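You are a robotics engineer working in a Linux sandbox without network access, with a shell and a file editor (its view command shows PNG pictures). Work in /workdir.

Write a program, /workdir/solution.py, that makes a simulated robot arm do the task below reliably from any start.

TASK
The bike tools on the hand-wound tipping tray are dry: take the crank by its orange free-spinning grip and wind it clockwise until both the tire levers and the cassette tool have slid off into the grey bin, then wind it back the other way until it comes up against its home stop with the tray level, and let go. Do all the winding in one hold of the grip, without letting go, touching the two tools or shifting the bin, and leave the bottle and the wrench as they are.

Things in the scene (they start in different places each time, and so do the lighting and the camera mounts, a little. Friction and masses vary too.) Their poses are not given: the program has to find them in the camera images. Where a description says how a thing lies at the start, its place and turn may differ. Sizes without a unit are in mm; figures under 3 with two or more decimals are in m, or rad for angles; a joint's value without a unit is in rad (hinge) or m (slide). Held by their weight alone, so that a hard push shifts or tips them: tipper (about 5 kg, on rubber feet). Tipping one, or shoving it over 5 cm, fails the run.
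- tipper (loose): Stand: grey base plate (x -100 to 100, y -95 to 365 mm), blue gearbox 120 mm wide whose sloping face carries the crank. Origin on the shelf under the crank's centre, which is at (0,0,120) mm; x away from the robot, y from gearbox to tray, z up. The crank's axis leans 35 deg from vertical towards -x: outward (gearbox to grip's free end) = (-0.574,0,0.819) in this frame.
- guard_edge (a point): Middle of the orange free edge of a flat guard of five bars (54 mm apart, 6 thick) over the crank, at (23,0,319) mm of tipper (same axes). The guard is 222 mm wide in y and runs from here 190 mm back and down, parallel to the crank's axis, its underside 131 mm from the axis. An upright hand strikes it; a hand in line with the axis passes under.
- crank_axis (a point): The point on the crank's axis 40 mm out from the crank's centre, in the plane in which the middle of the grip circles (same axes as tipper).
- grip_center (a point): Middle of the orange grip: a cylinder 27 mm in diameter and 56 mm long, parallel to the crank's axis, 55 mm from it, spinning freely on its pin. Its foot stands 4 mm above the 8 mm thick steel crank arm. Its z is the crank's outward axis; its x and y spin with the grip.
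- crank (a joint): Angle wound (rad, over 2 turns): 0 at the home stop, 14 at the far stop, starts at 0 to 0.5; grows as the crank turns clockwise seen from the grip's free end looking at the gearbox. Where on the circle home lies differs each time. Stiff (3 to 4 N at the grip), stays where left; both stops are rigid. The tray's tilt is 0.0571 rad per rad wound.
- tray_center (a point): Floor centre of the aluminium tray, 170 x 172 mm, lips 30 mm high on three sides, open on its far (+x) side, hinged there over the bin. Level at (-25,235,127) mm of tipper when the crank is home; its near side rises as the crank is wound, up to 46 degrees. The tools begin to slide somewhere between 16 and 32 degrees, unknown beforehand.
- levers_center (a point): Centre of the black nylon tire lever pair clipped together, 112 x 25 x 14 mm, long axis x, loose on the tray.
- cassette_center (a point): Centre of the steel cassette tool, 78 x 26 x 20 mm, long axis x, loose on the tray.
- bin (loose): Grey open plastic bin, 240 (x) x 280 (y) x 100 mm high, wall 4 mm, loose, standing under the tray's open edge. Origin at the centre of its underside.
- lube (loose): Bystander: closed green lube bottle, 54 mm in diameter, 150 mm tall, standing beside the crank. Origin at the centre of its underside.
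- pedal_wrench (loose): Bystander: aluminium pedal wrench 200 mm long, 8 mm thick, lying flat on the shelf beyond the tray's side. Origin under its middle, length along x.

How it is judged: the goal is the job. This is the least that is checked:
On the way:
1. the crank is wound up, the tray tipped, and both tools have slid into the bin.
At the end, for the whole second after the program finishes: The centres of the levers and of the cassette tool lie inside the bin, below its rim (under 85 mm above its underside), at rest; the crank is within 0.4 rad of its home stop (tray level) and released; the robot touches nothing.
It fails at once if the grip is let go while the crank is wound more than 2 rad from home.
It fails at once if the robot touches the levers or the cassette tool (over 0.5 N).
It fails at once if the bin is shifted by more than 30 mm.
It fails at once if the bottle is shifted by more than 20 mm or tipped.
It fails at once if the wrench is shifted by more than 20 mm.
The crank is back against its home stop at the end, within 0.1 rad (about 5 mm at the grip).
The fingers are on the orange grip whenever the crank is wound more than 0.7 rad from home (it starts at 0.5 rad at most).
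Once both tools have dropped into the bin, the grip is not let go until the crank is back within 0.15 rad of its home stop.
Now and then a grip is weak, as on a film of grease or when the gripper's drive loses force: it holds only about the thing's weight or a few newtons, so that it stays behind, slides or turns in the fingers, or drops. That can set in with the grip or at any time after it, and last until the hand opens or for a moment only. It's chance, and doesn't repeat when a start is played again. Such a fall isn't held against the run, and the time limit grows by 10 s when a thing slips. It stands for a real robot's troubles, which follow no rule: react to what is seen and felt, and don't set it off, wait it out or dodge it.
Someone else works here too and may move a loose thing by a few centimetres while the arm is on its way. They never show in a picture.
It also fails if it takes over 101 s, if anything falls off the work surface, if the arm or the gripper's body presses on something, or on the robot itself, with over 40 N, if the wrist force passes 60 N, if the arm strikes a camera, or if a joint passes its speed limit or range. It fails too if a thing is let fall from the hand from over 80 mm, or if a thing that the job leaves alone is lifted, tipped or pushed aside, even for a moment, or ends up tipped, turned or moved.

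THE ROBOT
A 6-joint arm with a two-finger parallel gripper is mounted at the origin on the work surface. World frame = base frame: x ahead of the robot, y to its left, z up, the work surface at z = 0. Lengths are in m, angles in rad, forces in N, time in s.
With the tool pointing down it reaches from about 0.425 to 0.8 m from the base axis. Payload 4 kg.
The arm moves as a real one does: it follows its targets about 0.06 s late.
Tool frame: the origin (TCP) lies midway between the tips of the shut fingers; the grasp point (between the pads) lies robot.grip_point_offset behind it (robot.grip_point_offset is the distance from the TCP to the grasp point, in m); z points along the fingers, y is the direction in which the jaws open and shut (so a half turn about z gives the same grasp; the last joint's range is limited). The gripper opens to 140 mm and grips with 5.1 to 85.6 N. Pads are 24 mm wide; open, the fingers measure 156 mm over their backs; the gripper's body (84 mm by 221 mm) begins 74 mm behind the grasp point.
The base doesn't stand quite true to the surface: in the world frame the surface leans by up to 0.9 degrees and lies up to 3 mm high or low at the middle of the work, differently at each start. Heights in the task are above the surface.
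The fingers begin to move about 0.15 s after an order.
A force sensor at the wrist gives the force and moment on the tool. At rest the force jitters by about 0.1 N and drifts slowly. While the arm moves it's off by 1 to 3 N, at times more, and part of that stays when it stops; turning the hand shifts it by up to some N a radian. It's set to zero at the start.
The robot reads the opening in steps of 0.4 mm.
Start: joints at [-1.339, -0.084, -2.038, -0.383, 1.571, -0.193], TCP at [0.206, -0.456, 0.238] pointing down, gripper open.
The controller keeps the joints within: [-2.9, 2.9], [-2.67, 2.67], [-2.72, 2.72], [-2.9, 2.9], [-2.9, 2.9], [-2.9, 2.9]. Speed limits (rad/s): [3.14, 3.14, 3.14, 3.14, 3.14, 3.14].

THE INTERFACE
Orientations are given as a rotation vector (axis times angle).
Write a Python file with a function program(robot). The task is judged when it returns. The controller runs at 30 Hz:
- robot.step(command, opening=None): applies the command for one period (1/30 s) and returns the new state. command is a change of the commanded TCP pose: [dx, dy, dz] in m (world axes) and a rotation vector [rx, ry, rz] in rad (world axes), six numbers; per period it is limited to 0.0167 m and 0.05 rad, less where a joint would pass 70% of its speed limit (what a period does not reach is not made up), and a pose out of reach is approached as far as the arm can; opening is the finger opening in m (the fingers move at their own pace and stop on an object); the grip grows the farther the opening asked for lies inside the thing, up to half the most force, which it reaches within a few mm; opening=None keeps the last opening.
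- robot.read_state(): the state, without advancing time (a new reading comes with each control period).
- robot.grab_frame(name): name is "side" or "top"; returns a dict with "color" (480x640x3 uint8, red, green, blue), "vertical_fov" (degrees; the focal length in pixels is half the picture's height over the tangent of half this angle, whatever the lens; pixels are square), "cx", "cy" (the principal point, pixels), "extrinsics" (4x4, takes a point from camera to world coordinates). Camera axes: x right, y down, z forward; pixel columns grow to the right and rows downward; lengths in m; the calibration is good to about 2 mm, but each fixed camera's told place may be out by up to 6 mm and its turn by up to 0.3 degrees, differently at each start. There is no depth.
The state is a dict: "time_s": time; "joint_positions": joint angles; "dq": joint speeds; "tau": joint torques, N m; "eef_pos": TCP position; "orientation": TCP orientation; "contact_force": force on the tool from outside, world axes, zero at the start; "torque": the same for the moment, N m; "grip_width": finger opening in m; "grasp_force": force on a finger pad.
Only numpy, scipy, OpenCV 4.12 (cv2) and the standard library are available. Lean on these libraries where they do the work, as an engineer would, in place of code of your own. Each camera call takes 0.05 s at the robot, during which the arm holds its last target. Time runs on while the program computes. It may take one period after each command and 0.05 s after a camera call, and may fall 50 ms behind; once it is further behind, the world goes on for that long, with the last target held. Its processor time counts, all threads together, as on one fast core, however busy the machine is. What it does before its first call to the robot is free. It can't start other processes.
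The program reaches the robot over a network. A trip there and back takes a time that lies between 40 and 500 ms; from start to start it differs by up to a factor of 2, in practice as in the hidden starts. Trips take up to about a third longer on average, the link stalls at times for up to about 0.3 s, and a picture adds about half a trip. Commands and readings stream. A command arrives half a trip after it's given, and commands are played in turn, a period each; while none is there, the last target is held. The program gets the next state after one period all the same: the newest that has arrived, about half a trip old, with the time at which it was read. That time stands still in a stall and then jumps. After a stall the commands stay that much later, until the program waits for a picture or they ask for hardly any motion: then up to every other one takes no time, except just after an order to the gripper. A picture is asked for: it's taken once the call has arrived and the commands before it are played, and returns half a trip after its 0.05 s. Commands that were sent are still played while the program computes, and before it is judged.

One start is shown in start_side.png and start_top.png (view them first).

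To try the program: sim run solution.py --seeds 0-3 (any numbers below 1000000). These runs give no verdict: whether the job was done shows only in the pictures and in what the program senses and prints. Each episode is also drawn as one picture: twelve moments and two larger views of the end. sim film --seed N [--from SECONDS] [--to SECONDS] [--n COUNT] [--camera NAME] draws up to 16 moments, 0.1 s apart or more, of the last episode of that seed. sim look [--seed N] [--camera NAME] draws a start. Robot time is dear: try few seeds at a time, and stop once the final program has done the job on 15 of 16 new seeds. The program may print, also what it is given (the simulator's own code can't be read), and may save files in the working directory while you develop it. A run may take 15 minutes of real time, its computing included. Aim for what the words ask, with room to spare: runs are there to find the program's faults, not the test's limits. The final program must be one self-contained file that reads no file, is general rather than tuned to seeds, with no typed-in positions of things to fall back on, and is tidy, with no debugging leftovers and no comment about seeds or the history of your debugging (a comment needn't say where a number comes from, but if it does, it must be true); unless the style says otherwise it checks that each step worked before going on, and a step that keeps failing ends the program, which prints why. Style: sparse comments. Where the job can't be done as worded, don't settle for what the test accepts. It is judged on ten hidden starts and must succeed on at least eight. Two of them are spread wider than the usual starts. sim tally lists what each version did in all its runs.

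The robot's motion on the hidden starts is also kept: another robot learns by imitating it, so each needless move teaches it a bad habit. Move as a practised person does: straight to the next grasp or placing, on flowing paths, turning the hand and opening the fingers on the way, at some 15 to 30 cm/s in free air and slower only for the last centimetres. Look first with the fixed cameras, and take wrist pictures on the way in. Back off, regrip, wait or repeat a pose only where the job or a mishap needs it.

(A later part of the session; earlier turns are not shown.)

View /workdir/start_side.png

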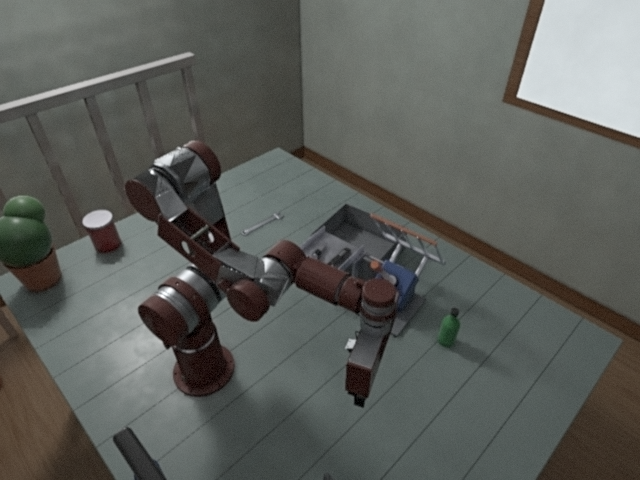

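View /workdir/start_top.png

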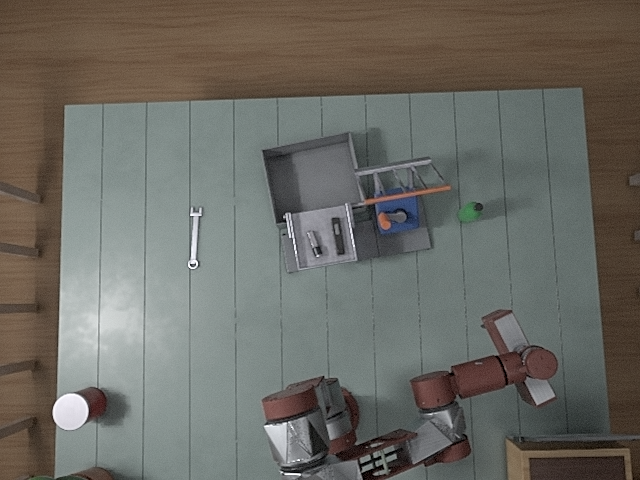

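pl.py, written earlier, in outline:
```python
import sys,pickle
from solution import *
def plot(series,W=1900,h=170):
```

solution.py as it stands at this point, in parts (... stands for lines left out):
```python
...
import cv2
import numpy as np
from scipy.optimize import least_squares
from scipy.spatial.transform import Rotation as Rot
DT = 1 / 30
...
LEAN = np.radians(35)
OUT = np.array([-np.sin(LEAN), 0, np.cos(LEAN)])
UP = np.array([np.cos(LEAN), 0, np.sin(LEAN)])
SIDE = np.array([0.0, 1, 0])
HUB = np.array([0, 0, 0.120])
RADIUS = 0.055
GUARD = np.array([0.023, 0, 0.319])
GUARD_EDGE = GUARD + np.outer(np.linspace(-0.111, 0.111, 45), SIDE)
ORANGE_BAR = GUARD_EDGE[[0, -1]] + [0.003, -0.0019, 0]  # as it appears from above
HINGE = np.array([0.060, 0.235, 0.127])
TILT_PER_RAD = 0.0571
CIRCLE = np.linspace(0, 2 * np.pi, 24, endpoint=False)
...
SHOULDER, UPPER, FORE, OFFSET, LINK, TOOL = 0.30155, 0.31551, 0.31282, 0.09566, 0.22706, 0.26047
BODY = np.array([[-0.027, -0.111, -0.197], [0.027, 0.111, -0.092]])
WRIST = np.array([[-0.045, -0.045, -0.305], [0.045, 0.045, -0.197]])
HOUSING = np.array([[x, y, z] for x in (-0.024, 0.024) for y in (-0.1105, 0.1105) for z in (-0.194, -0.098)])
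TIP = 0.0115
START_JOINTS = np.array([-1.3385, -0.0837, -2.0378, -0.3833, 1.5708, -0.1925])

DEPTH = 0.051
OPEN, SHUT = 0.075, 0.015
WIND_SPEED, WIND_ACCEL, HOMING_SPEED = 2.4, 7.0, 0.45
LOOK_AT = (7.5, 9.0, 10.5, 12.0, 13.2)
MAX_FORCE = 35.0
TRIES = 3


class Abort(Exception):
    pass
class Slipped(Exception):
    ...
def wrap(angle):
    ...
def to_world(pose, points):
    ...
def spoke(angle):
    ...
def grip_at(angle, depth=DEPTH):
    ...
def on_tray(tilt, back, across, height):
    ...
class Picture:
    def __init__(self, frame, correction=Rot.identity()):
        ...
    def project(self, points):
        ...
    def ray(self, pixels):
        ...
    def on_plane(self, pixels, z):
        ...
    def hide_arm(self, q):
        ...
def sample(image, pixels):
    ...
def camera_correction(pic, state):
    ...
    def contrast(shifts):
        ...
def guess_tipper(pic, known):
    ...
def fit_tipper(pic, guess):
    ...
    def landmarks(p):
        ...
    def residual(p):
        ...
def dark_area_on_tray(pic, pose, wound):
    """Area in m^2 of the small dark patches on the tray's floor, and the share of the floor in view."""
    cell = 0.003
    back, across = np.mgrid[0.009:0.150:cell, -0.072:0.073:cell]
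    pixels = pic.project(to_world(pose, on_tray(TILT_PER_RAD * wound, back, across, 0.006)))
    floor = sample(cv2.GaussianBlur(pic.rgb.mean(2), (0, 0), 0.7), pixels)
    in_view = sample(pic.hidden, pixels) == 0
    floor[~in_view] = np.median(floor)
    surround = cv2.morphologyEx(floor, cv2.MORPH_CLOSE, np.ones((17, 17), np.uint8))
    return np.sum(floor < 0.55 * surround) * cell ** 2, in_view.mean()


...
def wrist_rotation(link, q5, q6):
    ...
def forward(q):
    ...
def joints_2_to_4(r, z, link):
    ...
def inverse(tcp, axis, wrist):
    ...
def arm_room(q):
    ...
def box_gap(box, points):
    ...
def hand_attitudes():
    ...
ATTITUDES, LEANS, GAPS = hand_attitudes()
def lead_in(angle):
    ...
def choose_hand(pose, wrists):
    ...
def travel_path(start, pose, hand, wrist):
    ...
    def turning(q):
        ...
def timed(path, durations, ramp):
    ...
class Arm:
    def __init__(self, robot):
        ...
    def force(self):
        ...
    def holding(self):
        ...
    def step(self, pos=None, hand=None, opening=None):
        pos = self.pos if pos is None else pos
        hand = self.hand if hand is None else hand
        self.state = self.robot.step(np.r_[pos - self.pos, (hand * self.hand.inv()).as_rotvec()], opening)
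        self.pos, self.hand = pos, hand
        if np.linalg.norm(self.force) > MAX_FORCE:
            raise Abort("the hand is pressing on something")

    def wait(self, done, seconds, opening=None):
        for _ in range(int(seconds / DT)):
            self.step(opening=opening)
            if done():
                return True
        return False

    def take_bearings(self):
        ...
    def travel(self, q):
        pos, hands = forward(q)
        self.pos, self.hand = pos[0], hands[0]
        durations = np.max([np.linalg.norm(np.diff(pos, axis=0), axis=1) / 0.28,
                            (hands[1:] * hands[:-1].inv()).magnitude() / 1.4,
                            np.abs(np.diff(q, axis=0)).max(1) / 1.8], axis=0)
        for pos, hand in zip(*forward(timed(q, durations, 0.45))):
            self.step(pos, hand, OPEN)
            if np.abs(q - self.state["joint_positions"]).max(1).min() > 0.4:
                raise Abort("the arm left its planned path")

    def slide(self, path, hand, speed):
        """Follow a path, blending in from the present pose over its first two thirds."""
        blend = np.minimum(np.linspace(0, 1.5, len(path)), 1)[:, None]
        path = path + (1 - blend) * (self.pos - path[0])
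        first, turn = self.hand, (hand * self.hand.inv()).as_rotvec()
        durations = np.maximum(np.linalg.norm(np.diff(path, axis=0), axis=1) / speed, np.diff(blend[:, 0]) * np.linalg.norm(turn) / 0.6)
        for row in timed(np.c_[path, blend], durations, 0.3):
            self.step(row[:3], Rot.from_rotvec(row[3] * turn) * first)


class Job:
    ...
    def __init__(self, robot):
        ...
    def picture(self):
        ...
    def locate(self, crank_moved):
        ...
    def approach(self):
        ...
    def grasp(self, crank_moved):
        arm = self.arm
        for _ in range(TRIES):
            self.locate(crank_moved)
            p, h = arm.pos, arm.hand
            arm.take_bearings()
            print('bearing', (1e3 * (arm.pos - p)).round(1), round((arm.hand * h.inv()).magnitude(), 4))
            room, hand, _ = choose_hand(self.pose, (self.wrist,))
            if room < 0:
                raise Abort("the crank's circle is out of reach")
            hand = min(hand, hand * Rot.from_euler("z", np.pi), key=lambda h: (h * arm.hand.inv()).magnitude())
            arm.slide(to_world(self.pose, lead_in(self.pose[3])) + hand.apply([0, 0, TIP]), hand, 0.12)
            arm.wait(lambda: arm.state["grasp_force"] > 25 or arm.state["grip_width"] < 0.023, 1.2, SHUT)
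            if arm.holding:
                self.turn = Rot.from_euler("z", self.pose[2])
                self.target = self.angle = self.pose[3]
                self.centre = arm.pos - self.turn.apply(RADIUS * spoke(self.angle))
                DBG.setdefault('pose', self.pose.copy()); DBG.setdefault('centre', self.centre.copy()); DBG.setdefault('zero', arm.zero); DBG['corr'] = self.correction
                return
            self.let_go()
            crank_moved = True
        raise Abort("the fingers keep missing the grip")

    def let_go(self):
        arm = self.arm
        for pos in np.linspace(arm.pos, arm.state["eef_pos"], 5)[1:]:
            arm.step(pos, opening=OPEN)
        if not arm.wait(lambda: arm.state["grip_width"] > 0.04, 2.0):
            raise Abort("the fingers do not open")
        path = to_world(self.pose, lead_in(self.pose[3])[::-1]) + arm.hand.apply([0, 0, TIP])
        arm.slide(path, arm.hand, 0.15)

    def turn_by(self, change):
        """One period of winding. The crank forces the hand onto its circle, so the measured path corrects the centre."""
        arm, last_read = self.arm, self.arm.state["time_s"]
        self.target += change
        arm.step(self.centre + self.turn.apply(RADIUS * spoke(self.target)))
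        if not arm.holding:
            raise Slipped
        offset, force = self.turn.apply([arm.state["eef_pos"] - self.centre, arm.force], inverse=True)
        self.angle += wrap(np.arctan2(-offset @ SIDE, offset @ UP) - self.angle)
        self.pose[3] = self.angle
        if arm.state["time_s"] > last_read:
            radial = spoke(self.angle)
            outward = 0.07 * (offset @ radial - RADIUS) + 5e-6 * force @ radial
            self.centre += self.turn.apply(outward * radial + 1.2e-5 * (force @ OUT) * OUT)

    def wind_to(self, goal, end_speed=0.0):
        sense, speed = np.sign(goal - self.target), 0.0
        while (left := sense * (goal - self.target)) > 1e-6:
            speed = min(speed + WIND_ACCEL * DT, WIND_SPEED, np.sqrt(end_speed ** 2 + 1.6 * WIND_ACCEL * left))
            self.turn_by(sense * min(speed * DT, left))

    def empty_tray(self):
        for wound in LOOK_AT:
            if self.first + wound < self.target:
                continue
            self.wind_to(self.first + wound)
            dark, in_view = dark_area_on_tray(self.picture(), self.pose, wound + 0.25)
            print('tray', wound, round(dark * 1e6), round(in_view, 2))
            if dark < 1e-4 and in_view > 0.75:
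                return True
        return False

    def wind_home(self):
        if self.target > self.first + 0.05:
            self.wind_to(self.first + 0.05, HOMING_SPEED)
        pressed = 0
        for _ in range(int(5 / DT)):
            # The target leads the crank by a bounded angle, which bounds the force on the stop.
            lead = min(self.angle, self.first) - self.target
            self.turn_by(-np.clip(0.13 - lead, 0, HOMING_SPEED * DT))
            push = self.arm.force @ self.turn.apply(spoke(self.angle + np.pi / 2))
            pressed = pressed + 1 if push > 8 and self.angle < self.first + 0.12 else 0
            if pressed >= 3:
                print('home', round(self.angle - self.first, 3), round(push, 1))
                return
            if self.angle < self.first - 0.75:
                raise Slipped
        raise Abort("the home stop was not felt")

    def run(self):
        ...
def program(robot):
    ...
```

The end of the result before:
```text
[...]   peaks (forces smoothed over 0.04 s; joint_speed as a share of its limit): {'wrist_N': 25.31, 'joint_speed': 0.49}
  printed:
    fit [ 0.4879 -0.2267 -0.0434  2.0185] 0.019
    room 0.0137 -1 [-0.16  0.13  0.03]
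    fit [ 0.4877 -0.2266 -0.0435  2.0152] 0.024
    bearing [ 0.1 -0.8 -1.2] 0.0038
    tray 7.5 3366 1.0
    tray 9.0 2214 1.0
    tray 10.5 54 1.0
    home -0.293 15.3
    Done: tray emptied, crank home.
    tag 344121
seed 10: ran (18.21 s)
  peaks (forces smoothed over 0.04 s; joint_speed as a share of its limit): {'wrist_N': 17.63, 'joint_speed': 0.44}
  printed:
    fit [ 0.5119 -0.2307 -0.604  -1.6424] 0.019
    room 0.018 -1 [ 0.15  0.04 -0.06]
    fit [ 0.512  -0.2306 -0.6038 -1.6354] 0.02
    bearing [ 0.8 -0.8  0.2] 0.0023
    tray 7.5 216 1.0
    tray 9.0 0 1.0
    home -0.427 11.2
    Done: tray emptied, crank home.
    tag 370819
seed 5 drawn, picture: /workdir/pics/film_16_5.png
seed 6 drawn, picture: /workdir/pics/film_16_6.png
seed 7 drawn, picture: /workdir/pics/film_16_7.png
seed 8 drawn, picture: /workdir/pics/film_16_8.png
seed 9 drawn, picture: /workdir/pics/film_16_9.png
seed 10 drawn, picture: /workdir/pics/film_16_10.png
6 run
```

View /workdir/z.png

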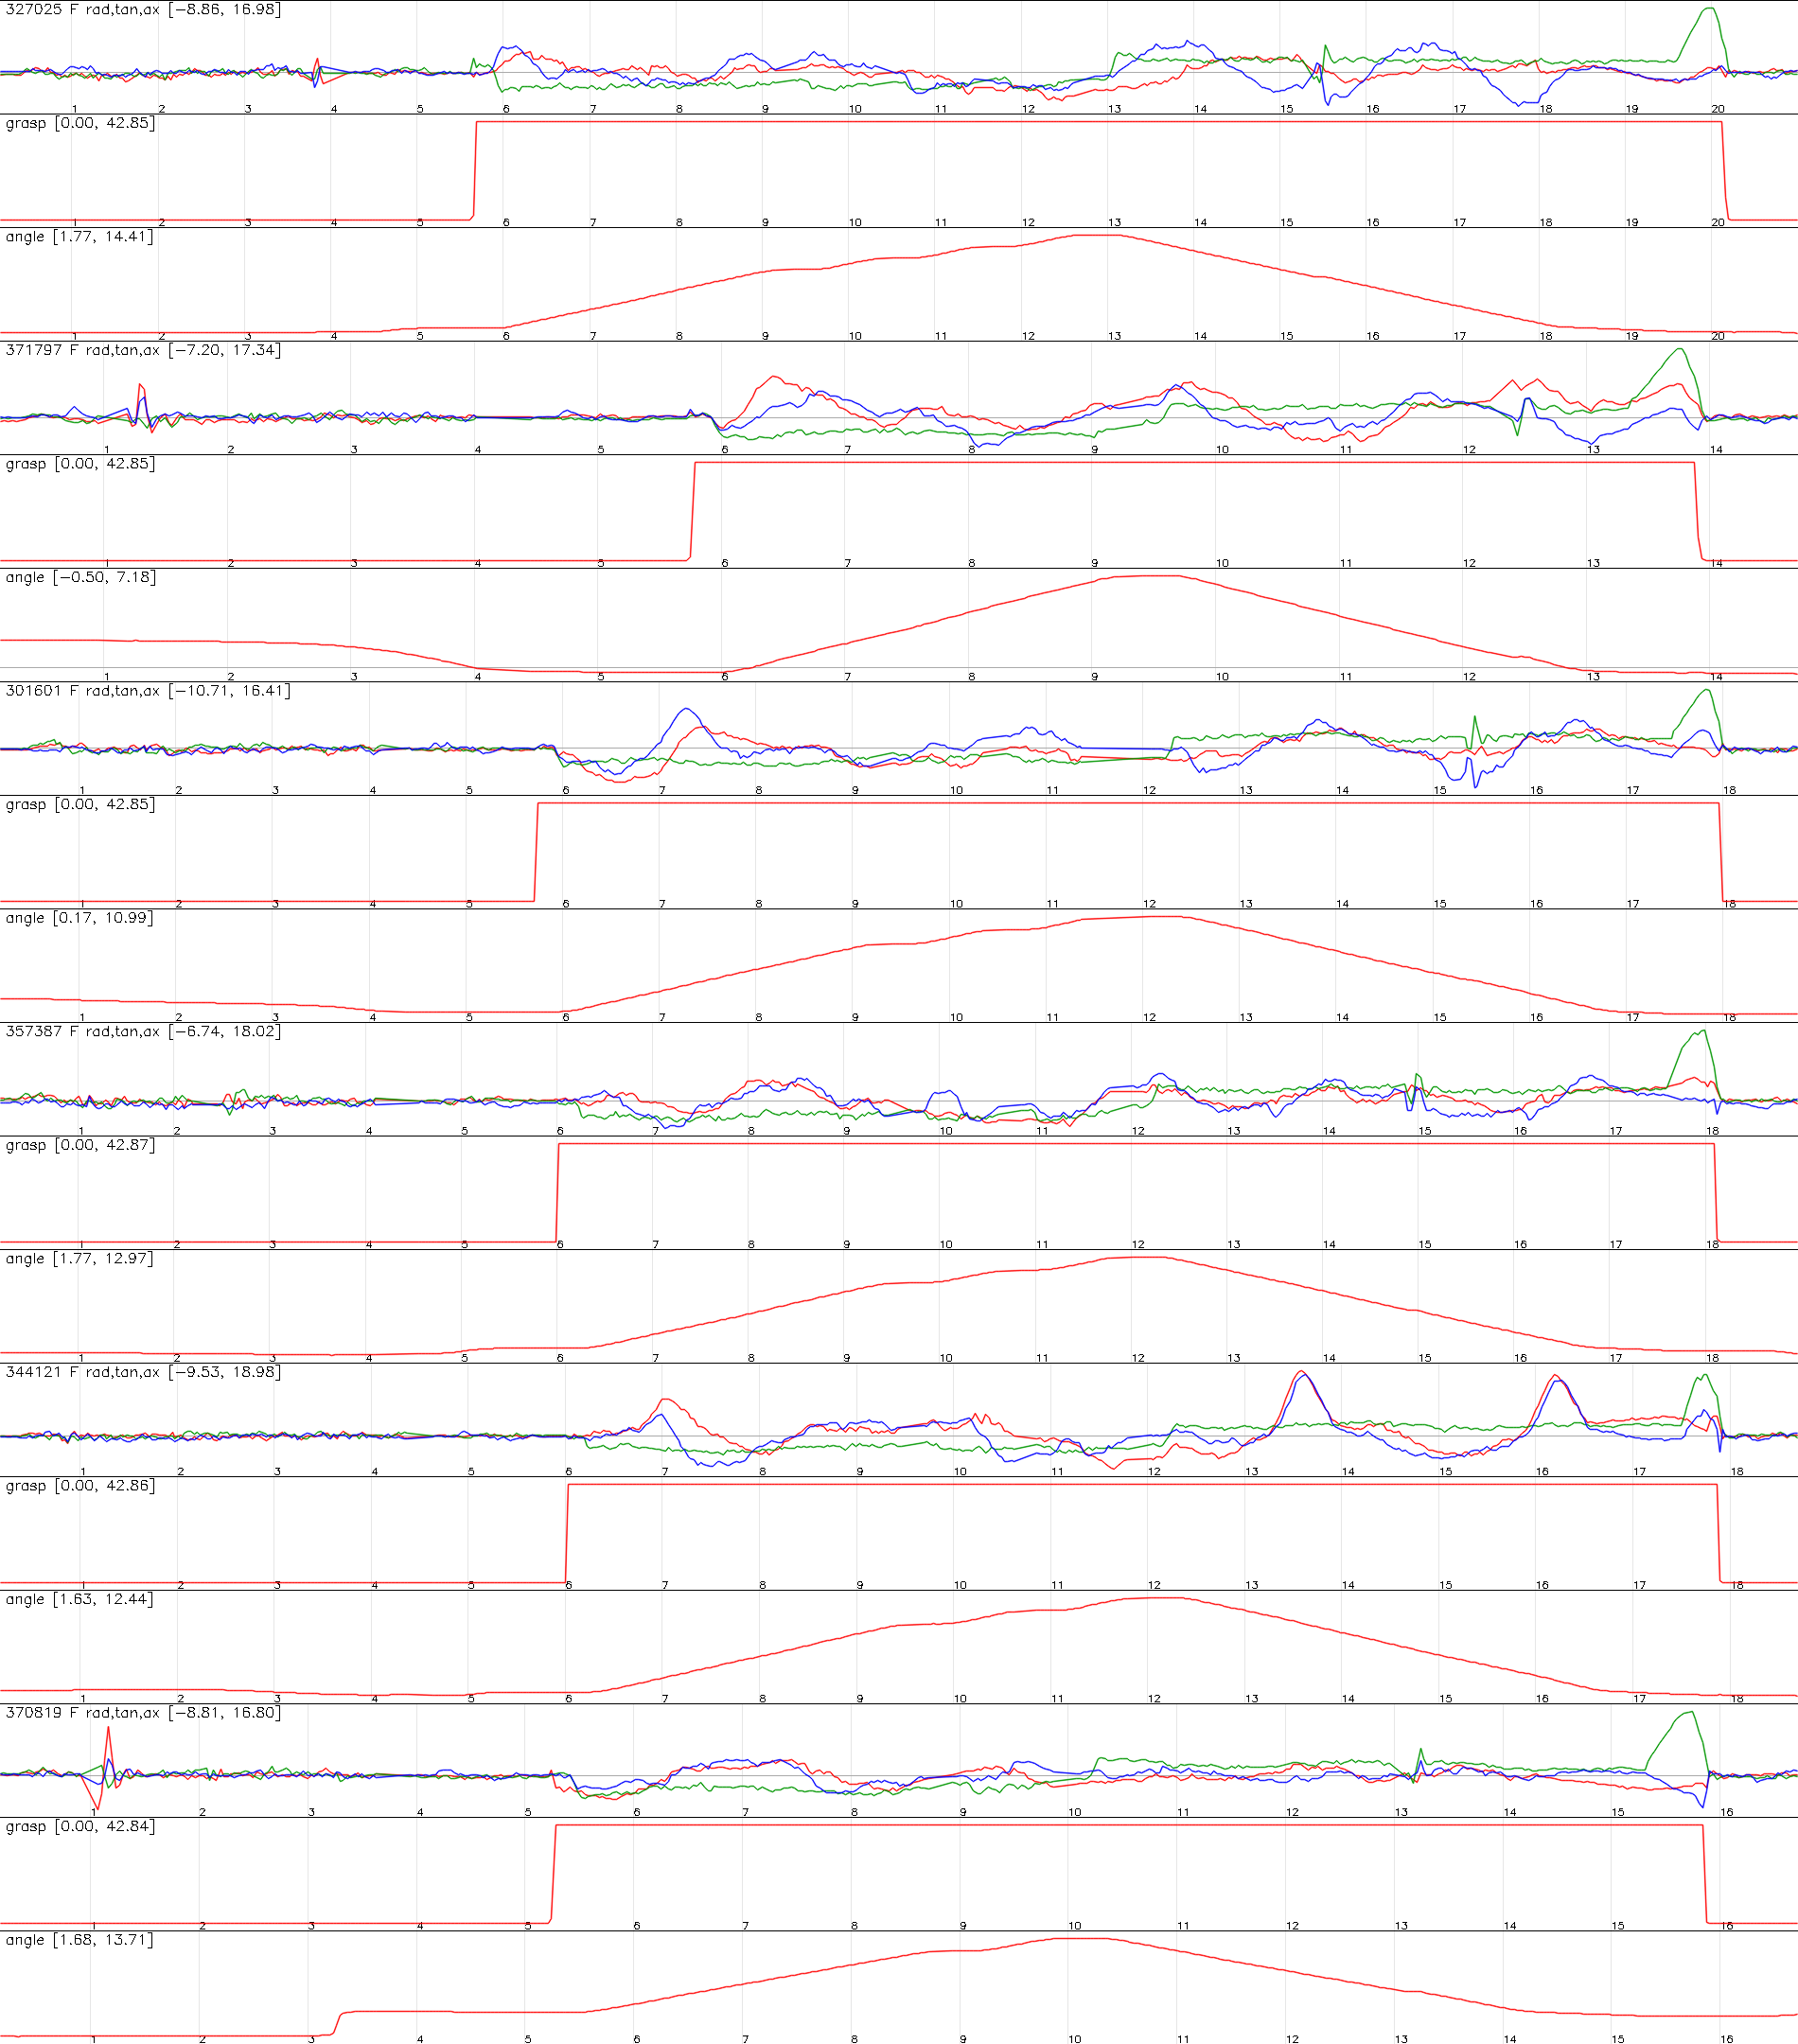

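```bash
cd /workdir; cat > a2.py <<'E'
from pl import *
np.set_printoptions(suppress=True,linewidth=190,precision=2)
log,pics,D=pickle.load(open('data/r344121.pkl','rb'));B=Rot.from_euler('z',D['pose'][2]).apply(np.array([UP,-SIDE,OUT]))
for c,o,s in log[::2]:
    if 12.9<s['time_s']<14.4:
        X=(s['eef_pos']-D['centre'])@B.T;H=Rot.from_rotvec(s['orientation']);f=H.inv().apply(s['contact_force']-D['zero']);m=H.inv().apply(s['torque'])
        print('%.2f th %.2f r %.1f a %.1f'%(s['time_s'],np.arctan2(X[1],X[0]),np.hypot(*X[:2])*1e3,X[2]*1e3),f,m,s['dq'])
E
python a2.py; cat > tr.py <<'E'
from solution import *
import pickle,glob,sys,os
T=[]
for fn in sorted(glob.glob('data/r*.pkl'),key=os.path.getmtime)[int(sys.argv[1]):]:
  log,pics,D=pickle.load(open(fn,'rb'))
  if 'pose' not in D: continue
  B=Rot.from_euler('z',D['pose'][2]).apply(np.array([UP,-SIDE,OUT]));k=[i for i,l in enumerate(log) if l[2]['grasp_force']>1][0]
  X=(np.array([l[2]['eef_pos'] for l in log[k:]])-D['centre'])@B.T;th=np.unwrap(np.arctan2(X[:,1],X[:,0]));th-=th[0]
  for i,n,f in pics[2:]:
    w=th[min(i-k,len(th)-1)];pic=Picture(f,D['corr']);pic.hide_arm(log[i][2]['joint_positions']);r=dark_area_on_tray(pic,D['pose'],w+.25)
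    b,a=np.mgrid[-.06:.19:.001,.1:-.1:-.001];px=pic.project(to_world(D['pose'],on_tray(TILT_PER_RAD*(w+.25),b,a,.006)))
    z=sample(pic.rgb,px).astype('u1')[...,::-1].copy();z[sample(pic.hidden,px)>0,1]=0;cv2.rectangle(z,(28,69),(172,210),(0,255,0));cv2.putText(z,'%s %.1f %d'%(fn[6:12],w,r[0]*1e6),(2,245),0,.5,(0,255,255));T.append(z)
while len(T)%10:T.append(0*z)
cv2.imwrite('z.png',np.vstack([np.hstack(T[k:k+10]) for k in range(0,len(T),10)]))
E
python tr.py 0; sim tally
```

View /workdir/z.png

```text
12.93 th -1.42 r 57.1 a 0.2 [-1.52  5.1   1.26] [-0.83 -1.47 -0.03] [-0.26  0.07 -0.36 -0.05 -0.18 -0.44]
13.00 th -1.57 r 57.1 a 0.5 [-0.34  3.46  3.06] [-0.56 -1.26  0.01] [-0.3   0.21 -0.23  0.02 -0.23 -0.55]
13.06 th -1.70 r 57.1 a 0.6 [0.52 1.97 2.85] [-0.31 -1.02  0.02] [-0.34  0.31 -0.11  0.16 -0.22 -0.63]
13.13 th -1.87 r 57.0 a 0.7 [1.32 1.55 1.79] [-0.05 -0.82 -0.  ] [-0.37  0.44  0.04  0.28 -0.21 -0.73]
13.20 th -2.02 r 57.0 a 0.8 [1.81 0.67 0.7 ] [ 0.15 -0.65  0.  ] [-0.38  0.53  0.18  0.4  -0.2  -0.79]
13.26 th -2.15 r 56.8 a 0.9 [ 2.08 -0.75  1.12] [ 0.62 -0.57  0.02] [-0.38  0.6   0.3   0.48 -0.19 -0.82]
13.32 th -2.30 r 56.5 a 1.0 [ 2.74 -4.37 -1.41] [ 1.32 -0.54  0.04] [-0.36  0.65  0.42  0.57 -0.15 -0.82]
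13.39 th -2.45 r 56.1 a 1.0 [ 2.   -8.51 -5.3 ] [ 2.17 -0.62  0.05] [-0.34  0.67  0.53  0.63 -0.11 -0.78]
13.47 th -2.63 r 55.6 a 0.9 [  1.09 -13.11 -11.52] [ 3.04 -0.79  0.07] [-0.3   0.65  0.64  0.66 -0.06 -0.69]
13.53 th -2.80 r 55.1 a 0.7 [  0.7  -15.03 -18.27] [ 3.4  -1.07  0.04] [-0.26  0.62  0.72  0.66 -0.03 -0.58]
13.59 th -2.96 r 54.8 a 0.6 [ -1.26 -13.74 -21.86] [ 3.16 -1.28  0.05] [-0.21  0.57  0.78  0.64 -0.01 -0.47]
13.67 th 3.12 r 54.6 a 0.6 [ -1.83  -9.05 -21.67] [ 2.31 -1.44  0.04] [-0.14  0.5   0.84  0.6  -0.02 -0.32]
13.73 th 2.94 r 54.5 a 0.7 [ -1.68  -5.99 -17.35] [ 1.61 -1.46  0.07] [-0.07  0.44  0.87  0.57 -0.01 -0.18]
13.79 th 2.79 r 54.3 a 0.9 [ -1.86  -3.92 -13.78] [ 1.18 -1.47  0.08] [-0.02  0.39  0.89  0.53 -0.01 -0.05]
13.86 th 2.63 r 54.1 a 1.1 [-1.97 -2.87 -9.5 ] [ 0.96 -1.49  0.07] [0.03 0.33 0.9  0.48 0.   0.06]
13.93 th 2.47 r 53.9 a 1.3 [-2.64 -1.93 -5.  ] [ 0.87 -1.54  0.08] [0.09 0.27 0.89 0.42 0.01 0.21]
13.99 th 2.31 r 53.7 a 1.3 [-2.41 -2.45 -3.85] [ 0.79 -1.64  0.06] [0.13 0.21 0.87 0.35 0.03 0.32]
14.06 th 2.14 r 53.5 a 1.3 [-2.57 -1.51 -3.07] [ 0.73 -1.73  0.05] [0.17 0.15 0.82 0.28 0.04 0.42]
14.13 th 1.96 r 53.4 a 1.2 [-2.96 -1.35 -2.61] [ 0.58 -1.81  0.06] [0.2  0.07 0.73 0.18 0.06 0.5 ]
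14.19 th 1.82 r 53.2 a 1.1 [-3.42 -0.92 -2.41] [ 0.49 -1.88  0.04] [0.23 0.   0.62 0.11 0.07 0.55]
14.27 th 1.63 r 53.1 a 0.9 [-3.51  0.78 -4.07] [ 0.   -1.82  0.04] [ 0.24 -0.07  0.45 -0.01  0.08  0.59]
14.32 th 1.50 r 53.1 a 0.9 [-3.57  1.22 -2.39] [-0.01 -1.96 -0.  ] [ 0.26 -0.17  0.29 -0.09  0.11  0.61]
14.39 th 1.33 r 53.1 a 0.8 [-4.    2.86 -1.43] [-0.36 -1.94 -0.04] [ 0.28 -0.28  0.08 -0.22  0.11  0.62]
version 1, probe.py: 2 runs, on seeds 0-1; peak wrist force 0 N, highest fall 0 mm, largest shift of a thing to be left alone 0 mm
version 2, probe2.py: 1 runs, on seeds 2; peak wrist force 2 N, highest fall 0 mm, largest shift of a thing to be left alone 0 mm
version 3, probe3.py: 1 runs, on seeds 1; peak wrist force 10 N, highest fall 0 mm, largest shift of a thing to be left alone 0 mm
version 4, dev.py: 2 runs, on seeds 0-1; peak wrist force 21 N, highest fall 59 mm, largest shift of a thing to be left alone 0 mm
version 5, dev.py: 4 runs, on seeds 0,2-4; peak wrist force 20 N, highest fall 66 mm, largest shift of a thing to be left alone 1 mm
version 6, dev.py: 6 runs, on seeds 5-10; peak wrist force 25 N, highest fall 64 mm, largest shift of a thing to be left alone 1 mm
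The program as it stands hasn't run.
```

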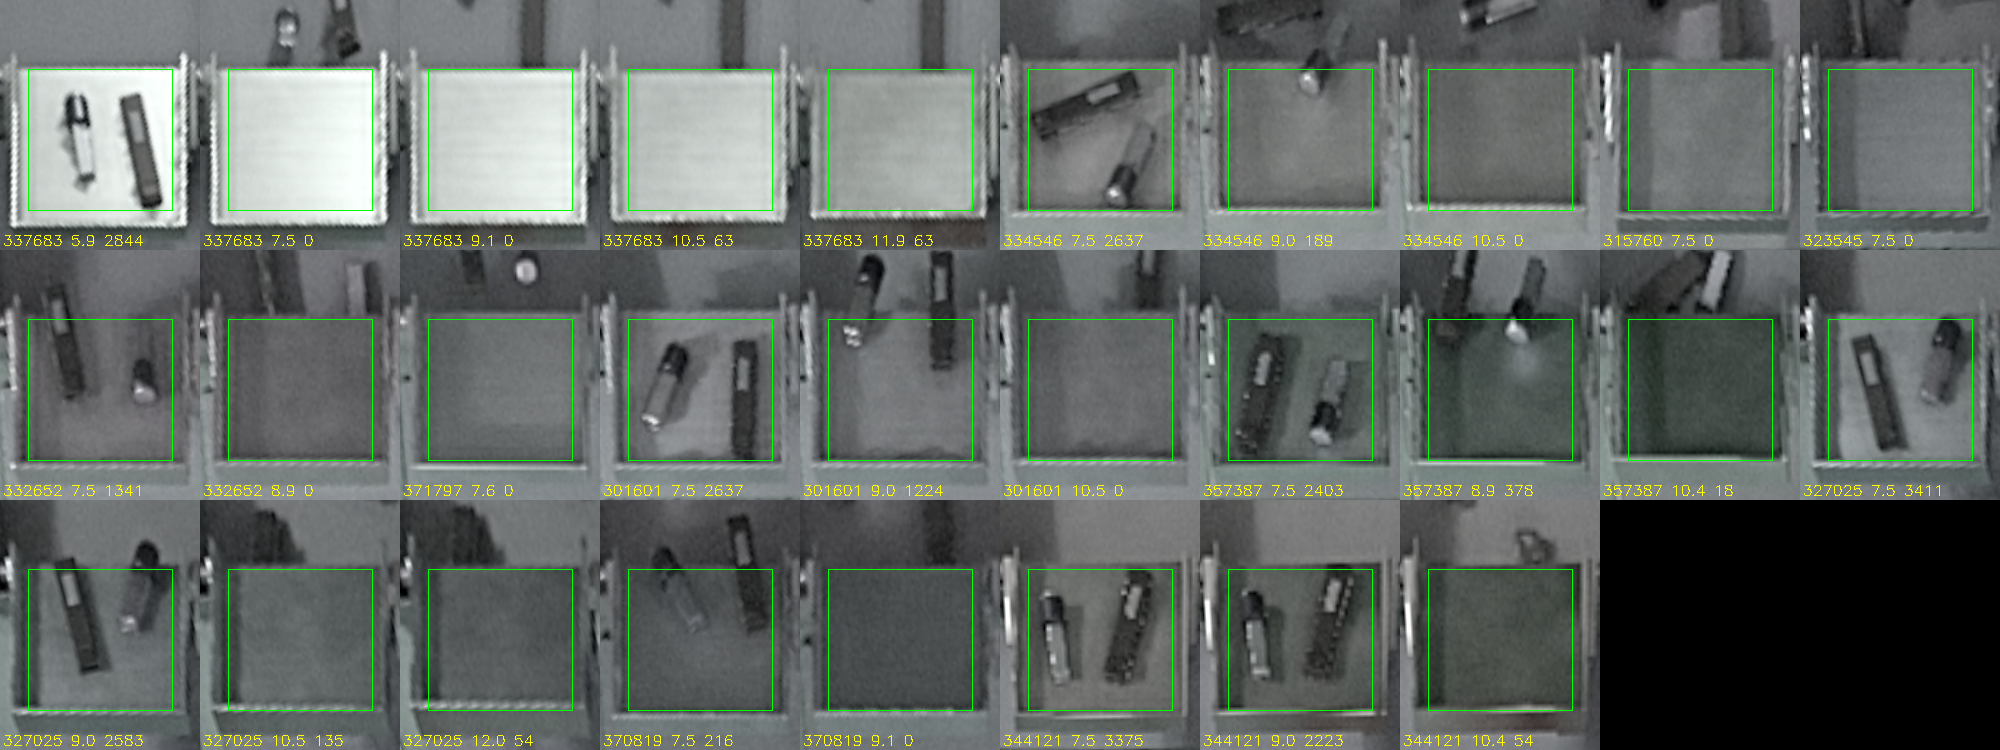

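```bash
cd /workdir; python - <<'E'
s=open('solution.py').read()
def rep(a,b):
    global s
    assert s.count(a)==1,a
    s=s.replace(a,b)
rep("WIND_SPEED, WIND_ACCEL, HOMING_SPEED = 2.4, 7.0, 0.45","WIND_SPEED, WIND_ACCEL, CAREFUL_SPEED = 2.1, 7.0, 0.45")
s=s.replace("HOMING_SPEED","CAREFUL_SPEED")
rep("LOOK_AT = (7.5, 9.0, 10.5, 12.0, 13.2)","LOOK_AT = (9.2, 10.7, 12.0, 13.2)")
rep("0.009:0.150:cell","0.012:0.150:cell")
rep("""    surround = cv2.morphologyEx(floor, cv2.MORPH_CLOSE, np.ones((17, 17), np.uint8))
    return np.sum(floor < 0.55 * surround)""","""    # Closing along lines fills in a tool but not the shadows that run along a whole lip.
    padded = np.pad(floor, 21, mode="edge")
    surround = np.max([cv2.morphologyEx(padded, cv2.MORPH_CLOSE, np.ones(line, np.uint8)) for line in ((1, 17), (41, 1))], axis=0)
    return np.sum(floor < 0.7 * surround[21:-21, 21:-21])""")
rep("""        self.state = self.robot.step(np.r_[pos - self.pos, (hand * self.hand.inv()).as_rotvec()], opening)
        self.pos, self.hand = pos, hand
        if np.linalg.norm(self.force) > MAX_FORCE:
            raise Abort("the hand is pressing on something")
""","""        last_read = self.state["time_s"]
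        self.state = self.robot.step(np.r_[pos - self.pos, (hand * self.hand.inv()).as_rotvec()], opening)
        self.fresh = self.state["time_s"] > last_read
        self.pos, self.hand = pos, hand

    def free_step(self, pos, hand, opening):
        self.step(pos, hand, opening)
        if np.linalg.norm(self.force) > MAX_FORCE:
            raise Abort("the hand ran into something")
""")
rep("            self.step(pos, hand, OPEN)\n","            self.free_step(pos, hand, OPEN)\n")
rep("def slide(self, path, hand, speed):","def slide(self, path, hand, speed, last_opening):")
rep("""        for row in timed(np.c_[path, blend], durations, 0.3):
            self.step(row[:3], Rot.from_rotvec(row[3] * turn) * first)
""","""        rows = timed(np.c_[path, blend], durations, 0.3)
        for i, row in enumerate(rows):
            self.free_step(row[:3], Rot.from_rotvec(row[3] * turn) * first, OPEN if i < len(rows) - 5 else last_opening)
""")
rep("hand, 0.12)","hand, 0.12, SHUT)")
rep("""arm.state["grasp_force"] > 25 or arm.state["grip_width"] < 0.023, 1.2, SHUT)""","""arm.state["grasp_force"] > 25 or arm.state["grip_width"] < 0.023, 1.5)""")
rep("def wait(self, done, seconds, opening=None):","def wait(self, done, seconds):")
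rep("self.step(opening=opening)","self.step()")
rep("arm.slide(path, arm.hand, 0.15)","arm.slide(path, arm.hand, 0.15, OPEN)")
rep("""arm, last_read = self.arm, self.arm.state["time_s"]""","arm = self.arm")
rep("""        if arm.state["time_s"] > last_read:""","        if arm.fresh:")
a=s.index("    def wind_to");b=s.index("    def empty_tray")
s=s[:a]+'''    def wind_to(self, goal, end_speed=0.0):
        """Wind, slowing down while the squeeze is weak or the hand fights the crank."""
        sense, speed, jammed = np.sign(goal - self.target), 0.0, 0.0
        while (left := sense * (goal - self.target)) > 1e-6:
            limit = WIND_SPEED if self.arm.state["grasp_force"] > 15 else CAREFUL_SPEED
            limit *= np.clip((MAX_FORCE - np.linalg.norm(self.arm.force)) / 14, 0, 1)
            jammed = jammed + DT if limit < 0.2 else 0.0
            if jammed > 3:
                raise Abort("the crank is jammed")
            speed = min(speed + WIND_ACCEL * DT, limit, np.sqrt(end_speed ** 2 + 1.6 * WIND_ACCEL * left))
            self.turn_by(sense * min(speed * DT, left))

'''+s[b:]
a=s.index("        pressed = 0\n");b=s.index("            if self.angle < self.first - 0.75")
s=s[:a]+'''        pressed_at = []
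        for _ in range(int(6 / DT)):
            # The target leads the crank by a bounded angle, which bounds the force on the stop.
            lead = min(self.angle, self.first) - self.target
            self.turn_by(-np.clip(0.13 - lead, 0, CAREFUL_SPEED * DT))
            if not self.arm.fresh:
                continue
            push = self.arm.force @ self.turn.apply(spoke(self.angle + np.pi / 2))
            pressed_at = pressed_at + [self.angle] if push > 8 else []
            if len(pressed_at) >= 3 and np.ptp(pressed_at[-3:]) < 0.015 and self.angle < self.first + 0.2:
                print('home', round(self.angle - self.first, 3), round(push, 1)); DBG['home'] = self.angle; DBG['job'] = self
                return
'''+s[b:]
open('solution.py','w').write(s)
E
python tr.py 0; cat > cov.py <<'E'
from solution import *
print('rel   '+' '.join('%4d'%r for r in range(-50,66,5)))
for R in np.arange(.40,.77,.0125):
    row=[]
    for rel in range(-50,66,5):
        o=[choose_hand(np.array([R*np.cos(-.3),R*np.sin(-.3),-.3+np.radians(rel),a]),(1,-1)) for a in (0,1.5,3.1,-1.7)];r=min(o,key=lambda x:x[0])
        row.append('%3d%s'%(r[0]*1e3,' f'[r[2]<0]))
    print('%.3f'%R,*row)
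E
OMP_NUM_THREADS=1 python cov.py
```

View /workdir/z.png

```text
rel    -50  -45  -40  -35  -30  -25  -20  -15  -10   -5    0    5   10   15   20   25   30   35   40   45   50   55   60   65
0.400  18f  16f  10f   7f   0f -13f -16f -24f -29f -24f  -8f   0f  12f  18f  18f  14f   9f  11   20   19   18   18   18   18 
0.413  18f  18f  14f  10f   7f   0f   0f  -8f -12f  -8f   4f  11f  18f  18f  18f  14f   8f  15   19   19   18   18   18   18 
0.425  18f  18f  16f  12f  10f   8f   8f   4f   0f   1f  11f  16f  18f  18f  18f  13f   8f  16   21   20   18   18   18   18 
0.438  18f  18f  18f  15f  12f  10f  10f  10f   8f   8f  16f  18f  18f  18f  18f  13f   7f  16   21   20   18   18   18   18 
0.450  18f  18f  18f  18f  16f  15f  15f  12f  12f  16f  18f  18f  18f  18f  18f  12f   6f  16   21   20   18   18   18   18 
0.463  18f  18f  18f  18f  18f  18f  18f  17f  17f  18f  18f  18f  18f  18f  18f  12f   5f  16   21   18   18   18   18   18 
0.475  18f  18f  18f  18f  18f  18f  18f  18f  18f  18f  18f  18f  18f  18f  18f  11f   4f  16   18   18   18   18   18   18 
0.488  18f  18f  18f  18f  18f  18f  18f  18f  18f  18f  18f  18f  18f  18f  18f  11f   4f  16   19   18   18   18   18   18 
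0.500  18f  18f  18f  18f  18f  18f  18f  18f  18f  18f  18f  18f  18f  18f  18f  11f   3f  20   19   18   18   18   18   18 
0.513  18f  18f  18f  18f  18f  18f  18f  18f  18f  18f  18f  18f  18f  18f  18f  10f   5   19   19   18   18   18   18   18 
0.525  18f  18f  18f  18f  18f  18f  18f  18f  18f  18f  18f  18f  18f  18f  18f  10f  11   19   20   18   18   18   18   18 
0.538  18f  18f  18f  18f  18f  18f  18f  18f  18f  18f  18f  18f  18f  18f  15f   7f  12   21   18   18   18   18   18   18 
0.550  18f  18f  18f  18f  18f  18f  18f  18f  18f  18f  18f  18f  18f  13   14f   7f  16   19   18   18   18   18   18   18 
0.563  12   18f  18f  18f  18f  18f  18f  18f  18f  18f  18f  18f  18f  19   11   10   18   18   18   18   18   18   18   18 
0.575  12   18f  18f  18f  18f  18f  18f  18f  18f  18f  18f  18f  11   18   18   15   18   18   18   18   18   18   18   18 
0.588  15   12   18f  18f  18f  18f  18f  18f  18f  18f  18f  18f  13   18   18   18   18   18   18   18   18   18   18   18 
0.600  16   12   10   18f  18f  18f  18f  18f  18f  18f  18f  20f  16   18   18   18   18   18   18   18   18   18   18   18 
0.613  18   15   12   18f  18f  18f  18f  18f  18f  18f  18f  12   17   18   18   18   18   18   18   18   18   18   18   18 
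0.625  18   16   14   12   18f  18f  18f  18f  18f  18f  12   15   18   18   18   18   18   18   18   18   18   18   18   18 
0.638  18   18   15   12   12   20f  18f  18f  20f  12   13   17   18   18   18   18   18   18   18   18   18   18   18   18 
0.650  18   18   18   15   13   12   12   12   12   12   15   18   18   18   18   18   18   18   18   18   18   18   18   18 
0.663  18   18   18   17   15   15   14   13   14   15   18   18   18   18   18   18   18   18   18   18   18   18   18   18 
0.675  18   18   18   18   18   15   15   15   15   18   18   18   18   18   18   18   18   18   18   18   18   18   18   18 
0.688  18   18   18   18   18   18   18   18   18   18   18   18   18   18   18   18   18   18   18   18   18   18   18   18 
0.700  18   18   18   18   18   18   18   18   18   18   18   18   18   18   18   18   18   18   18   18   18   18   18   18 
0.713  18   18   18   18   18   18   18   18   18   18   18   18   18   18   18   18   18   18   18   18   18   18   18   18 
0.725  18   18   18   18   18   18   18   18   18   18   18   18   18   18   18   18   18   18   18   18   18   18   18   18 
0.738  18   18   18   18   18   18   18   18   18   18   18   18   18   18   18   18   18   18   18   18   18   18   18   18 
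0.750  18   18   18   18   18   18   18   18   18   18   18   18   18   18   18   18   18   18   18   18   18   18   18   16 
0.763  18   18   18   18   18   18   18   18   18   18   18   18   18   18   18   18   18   18   18   18   18   18   18   15
```

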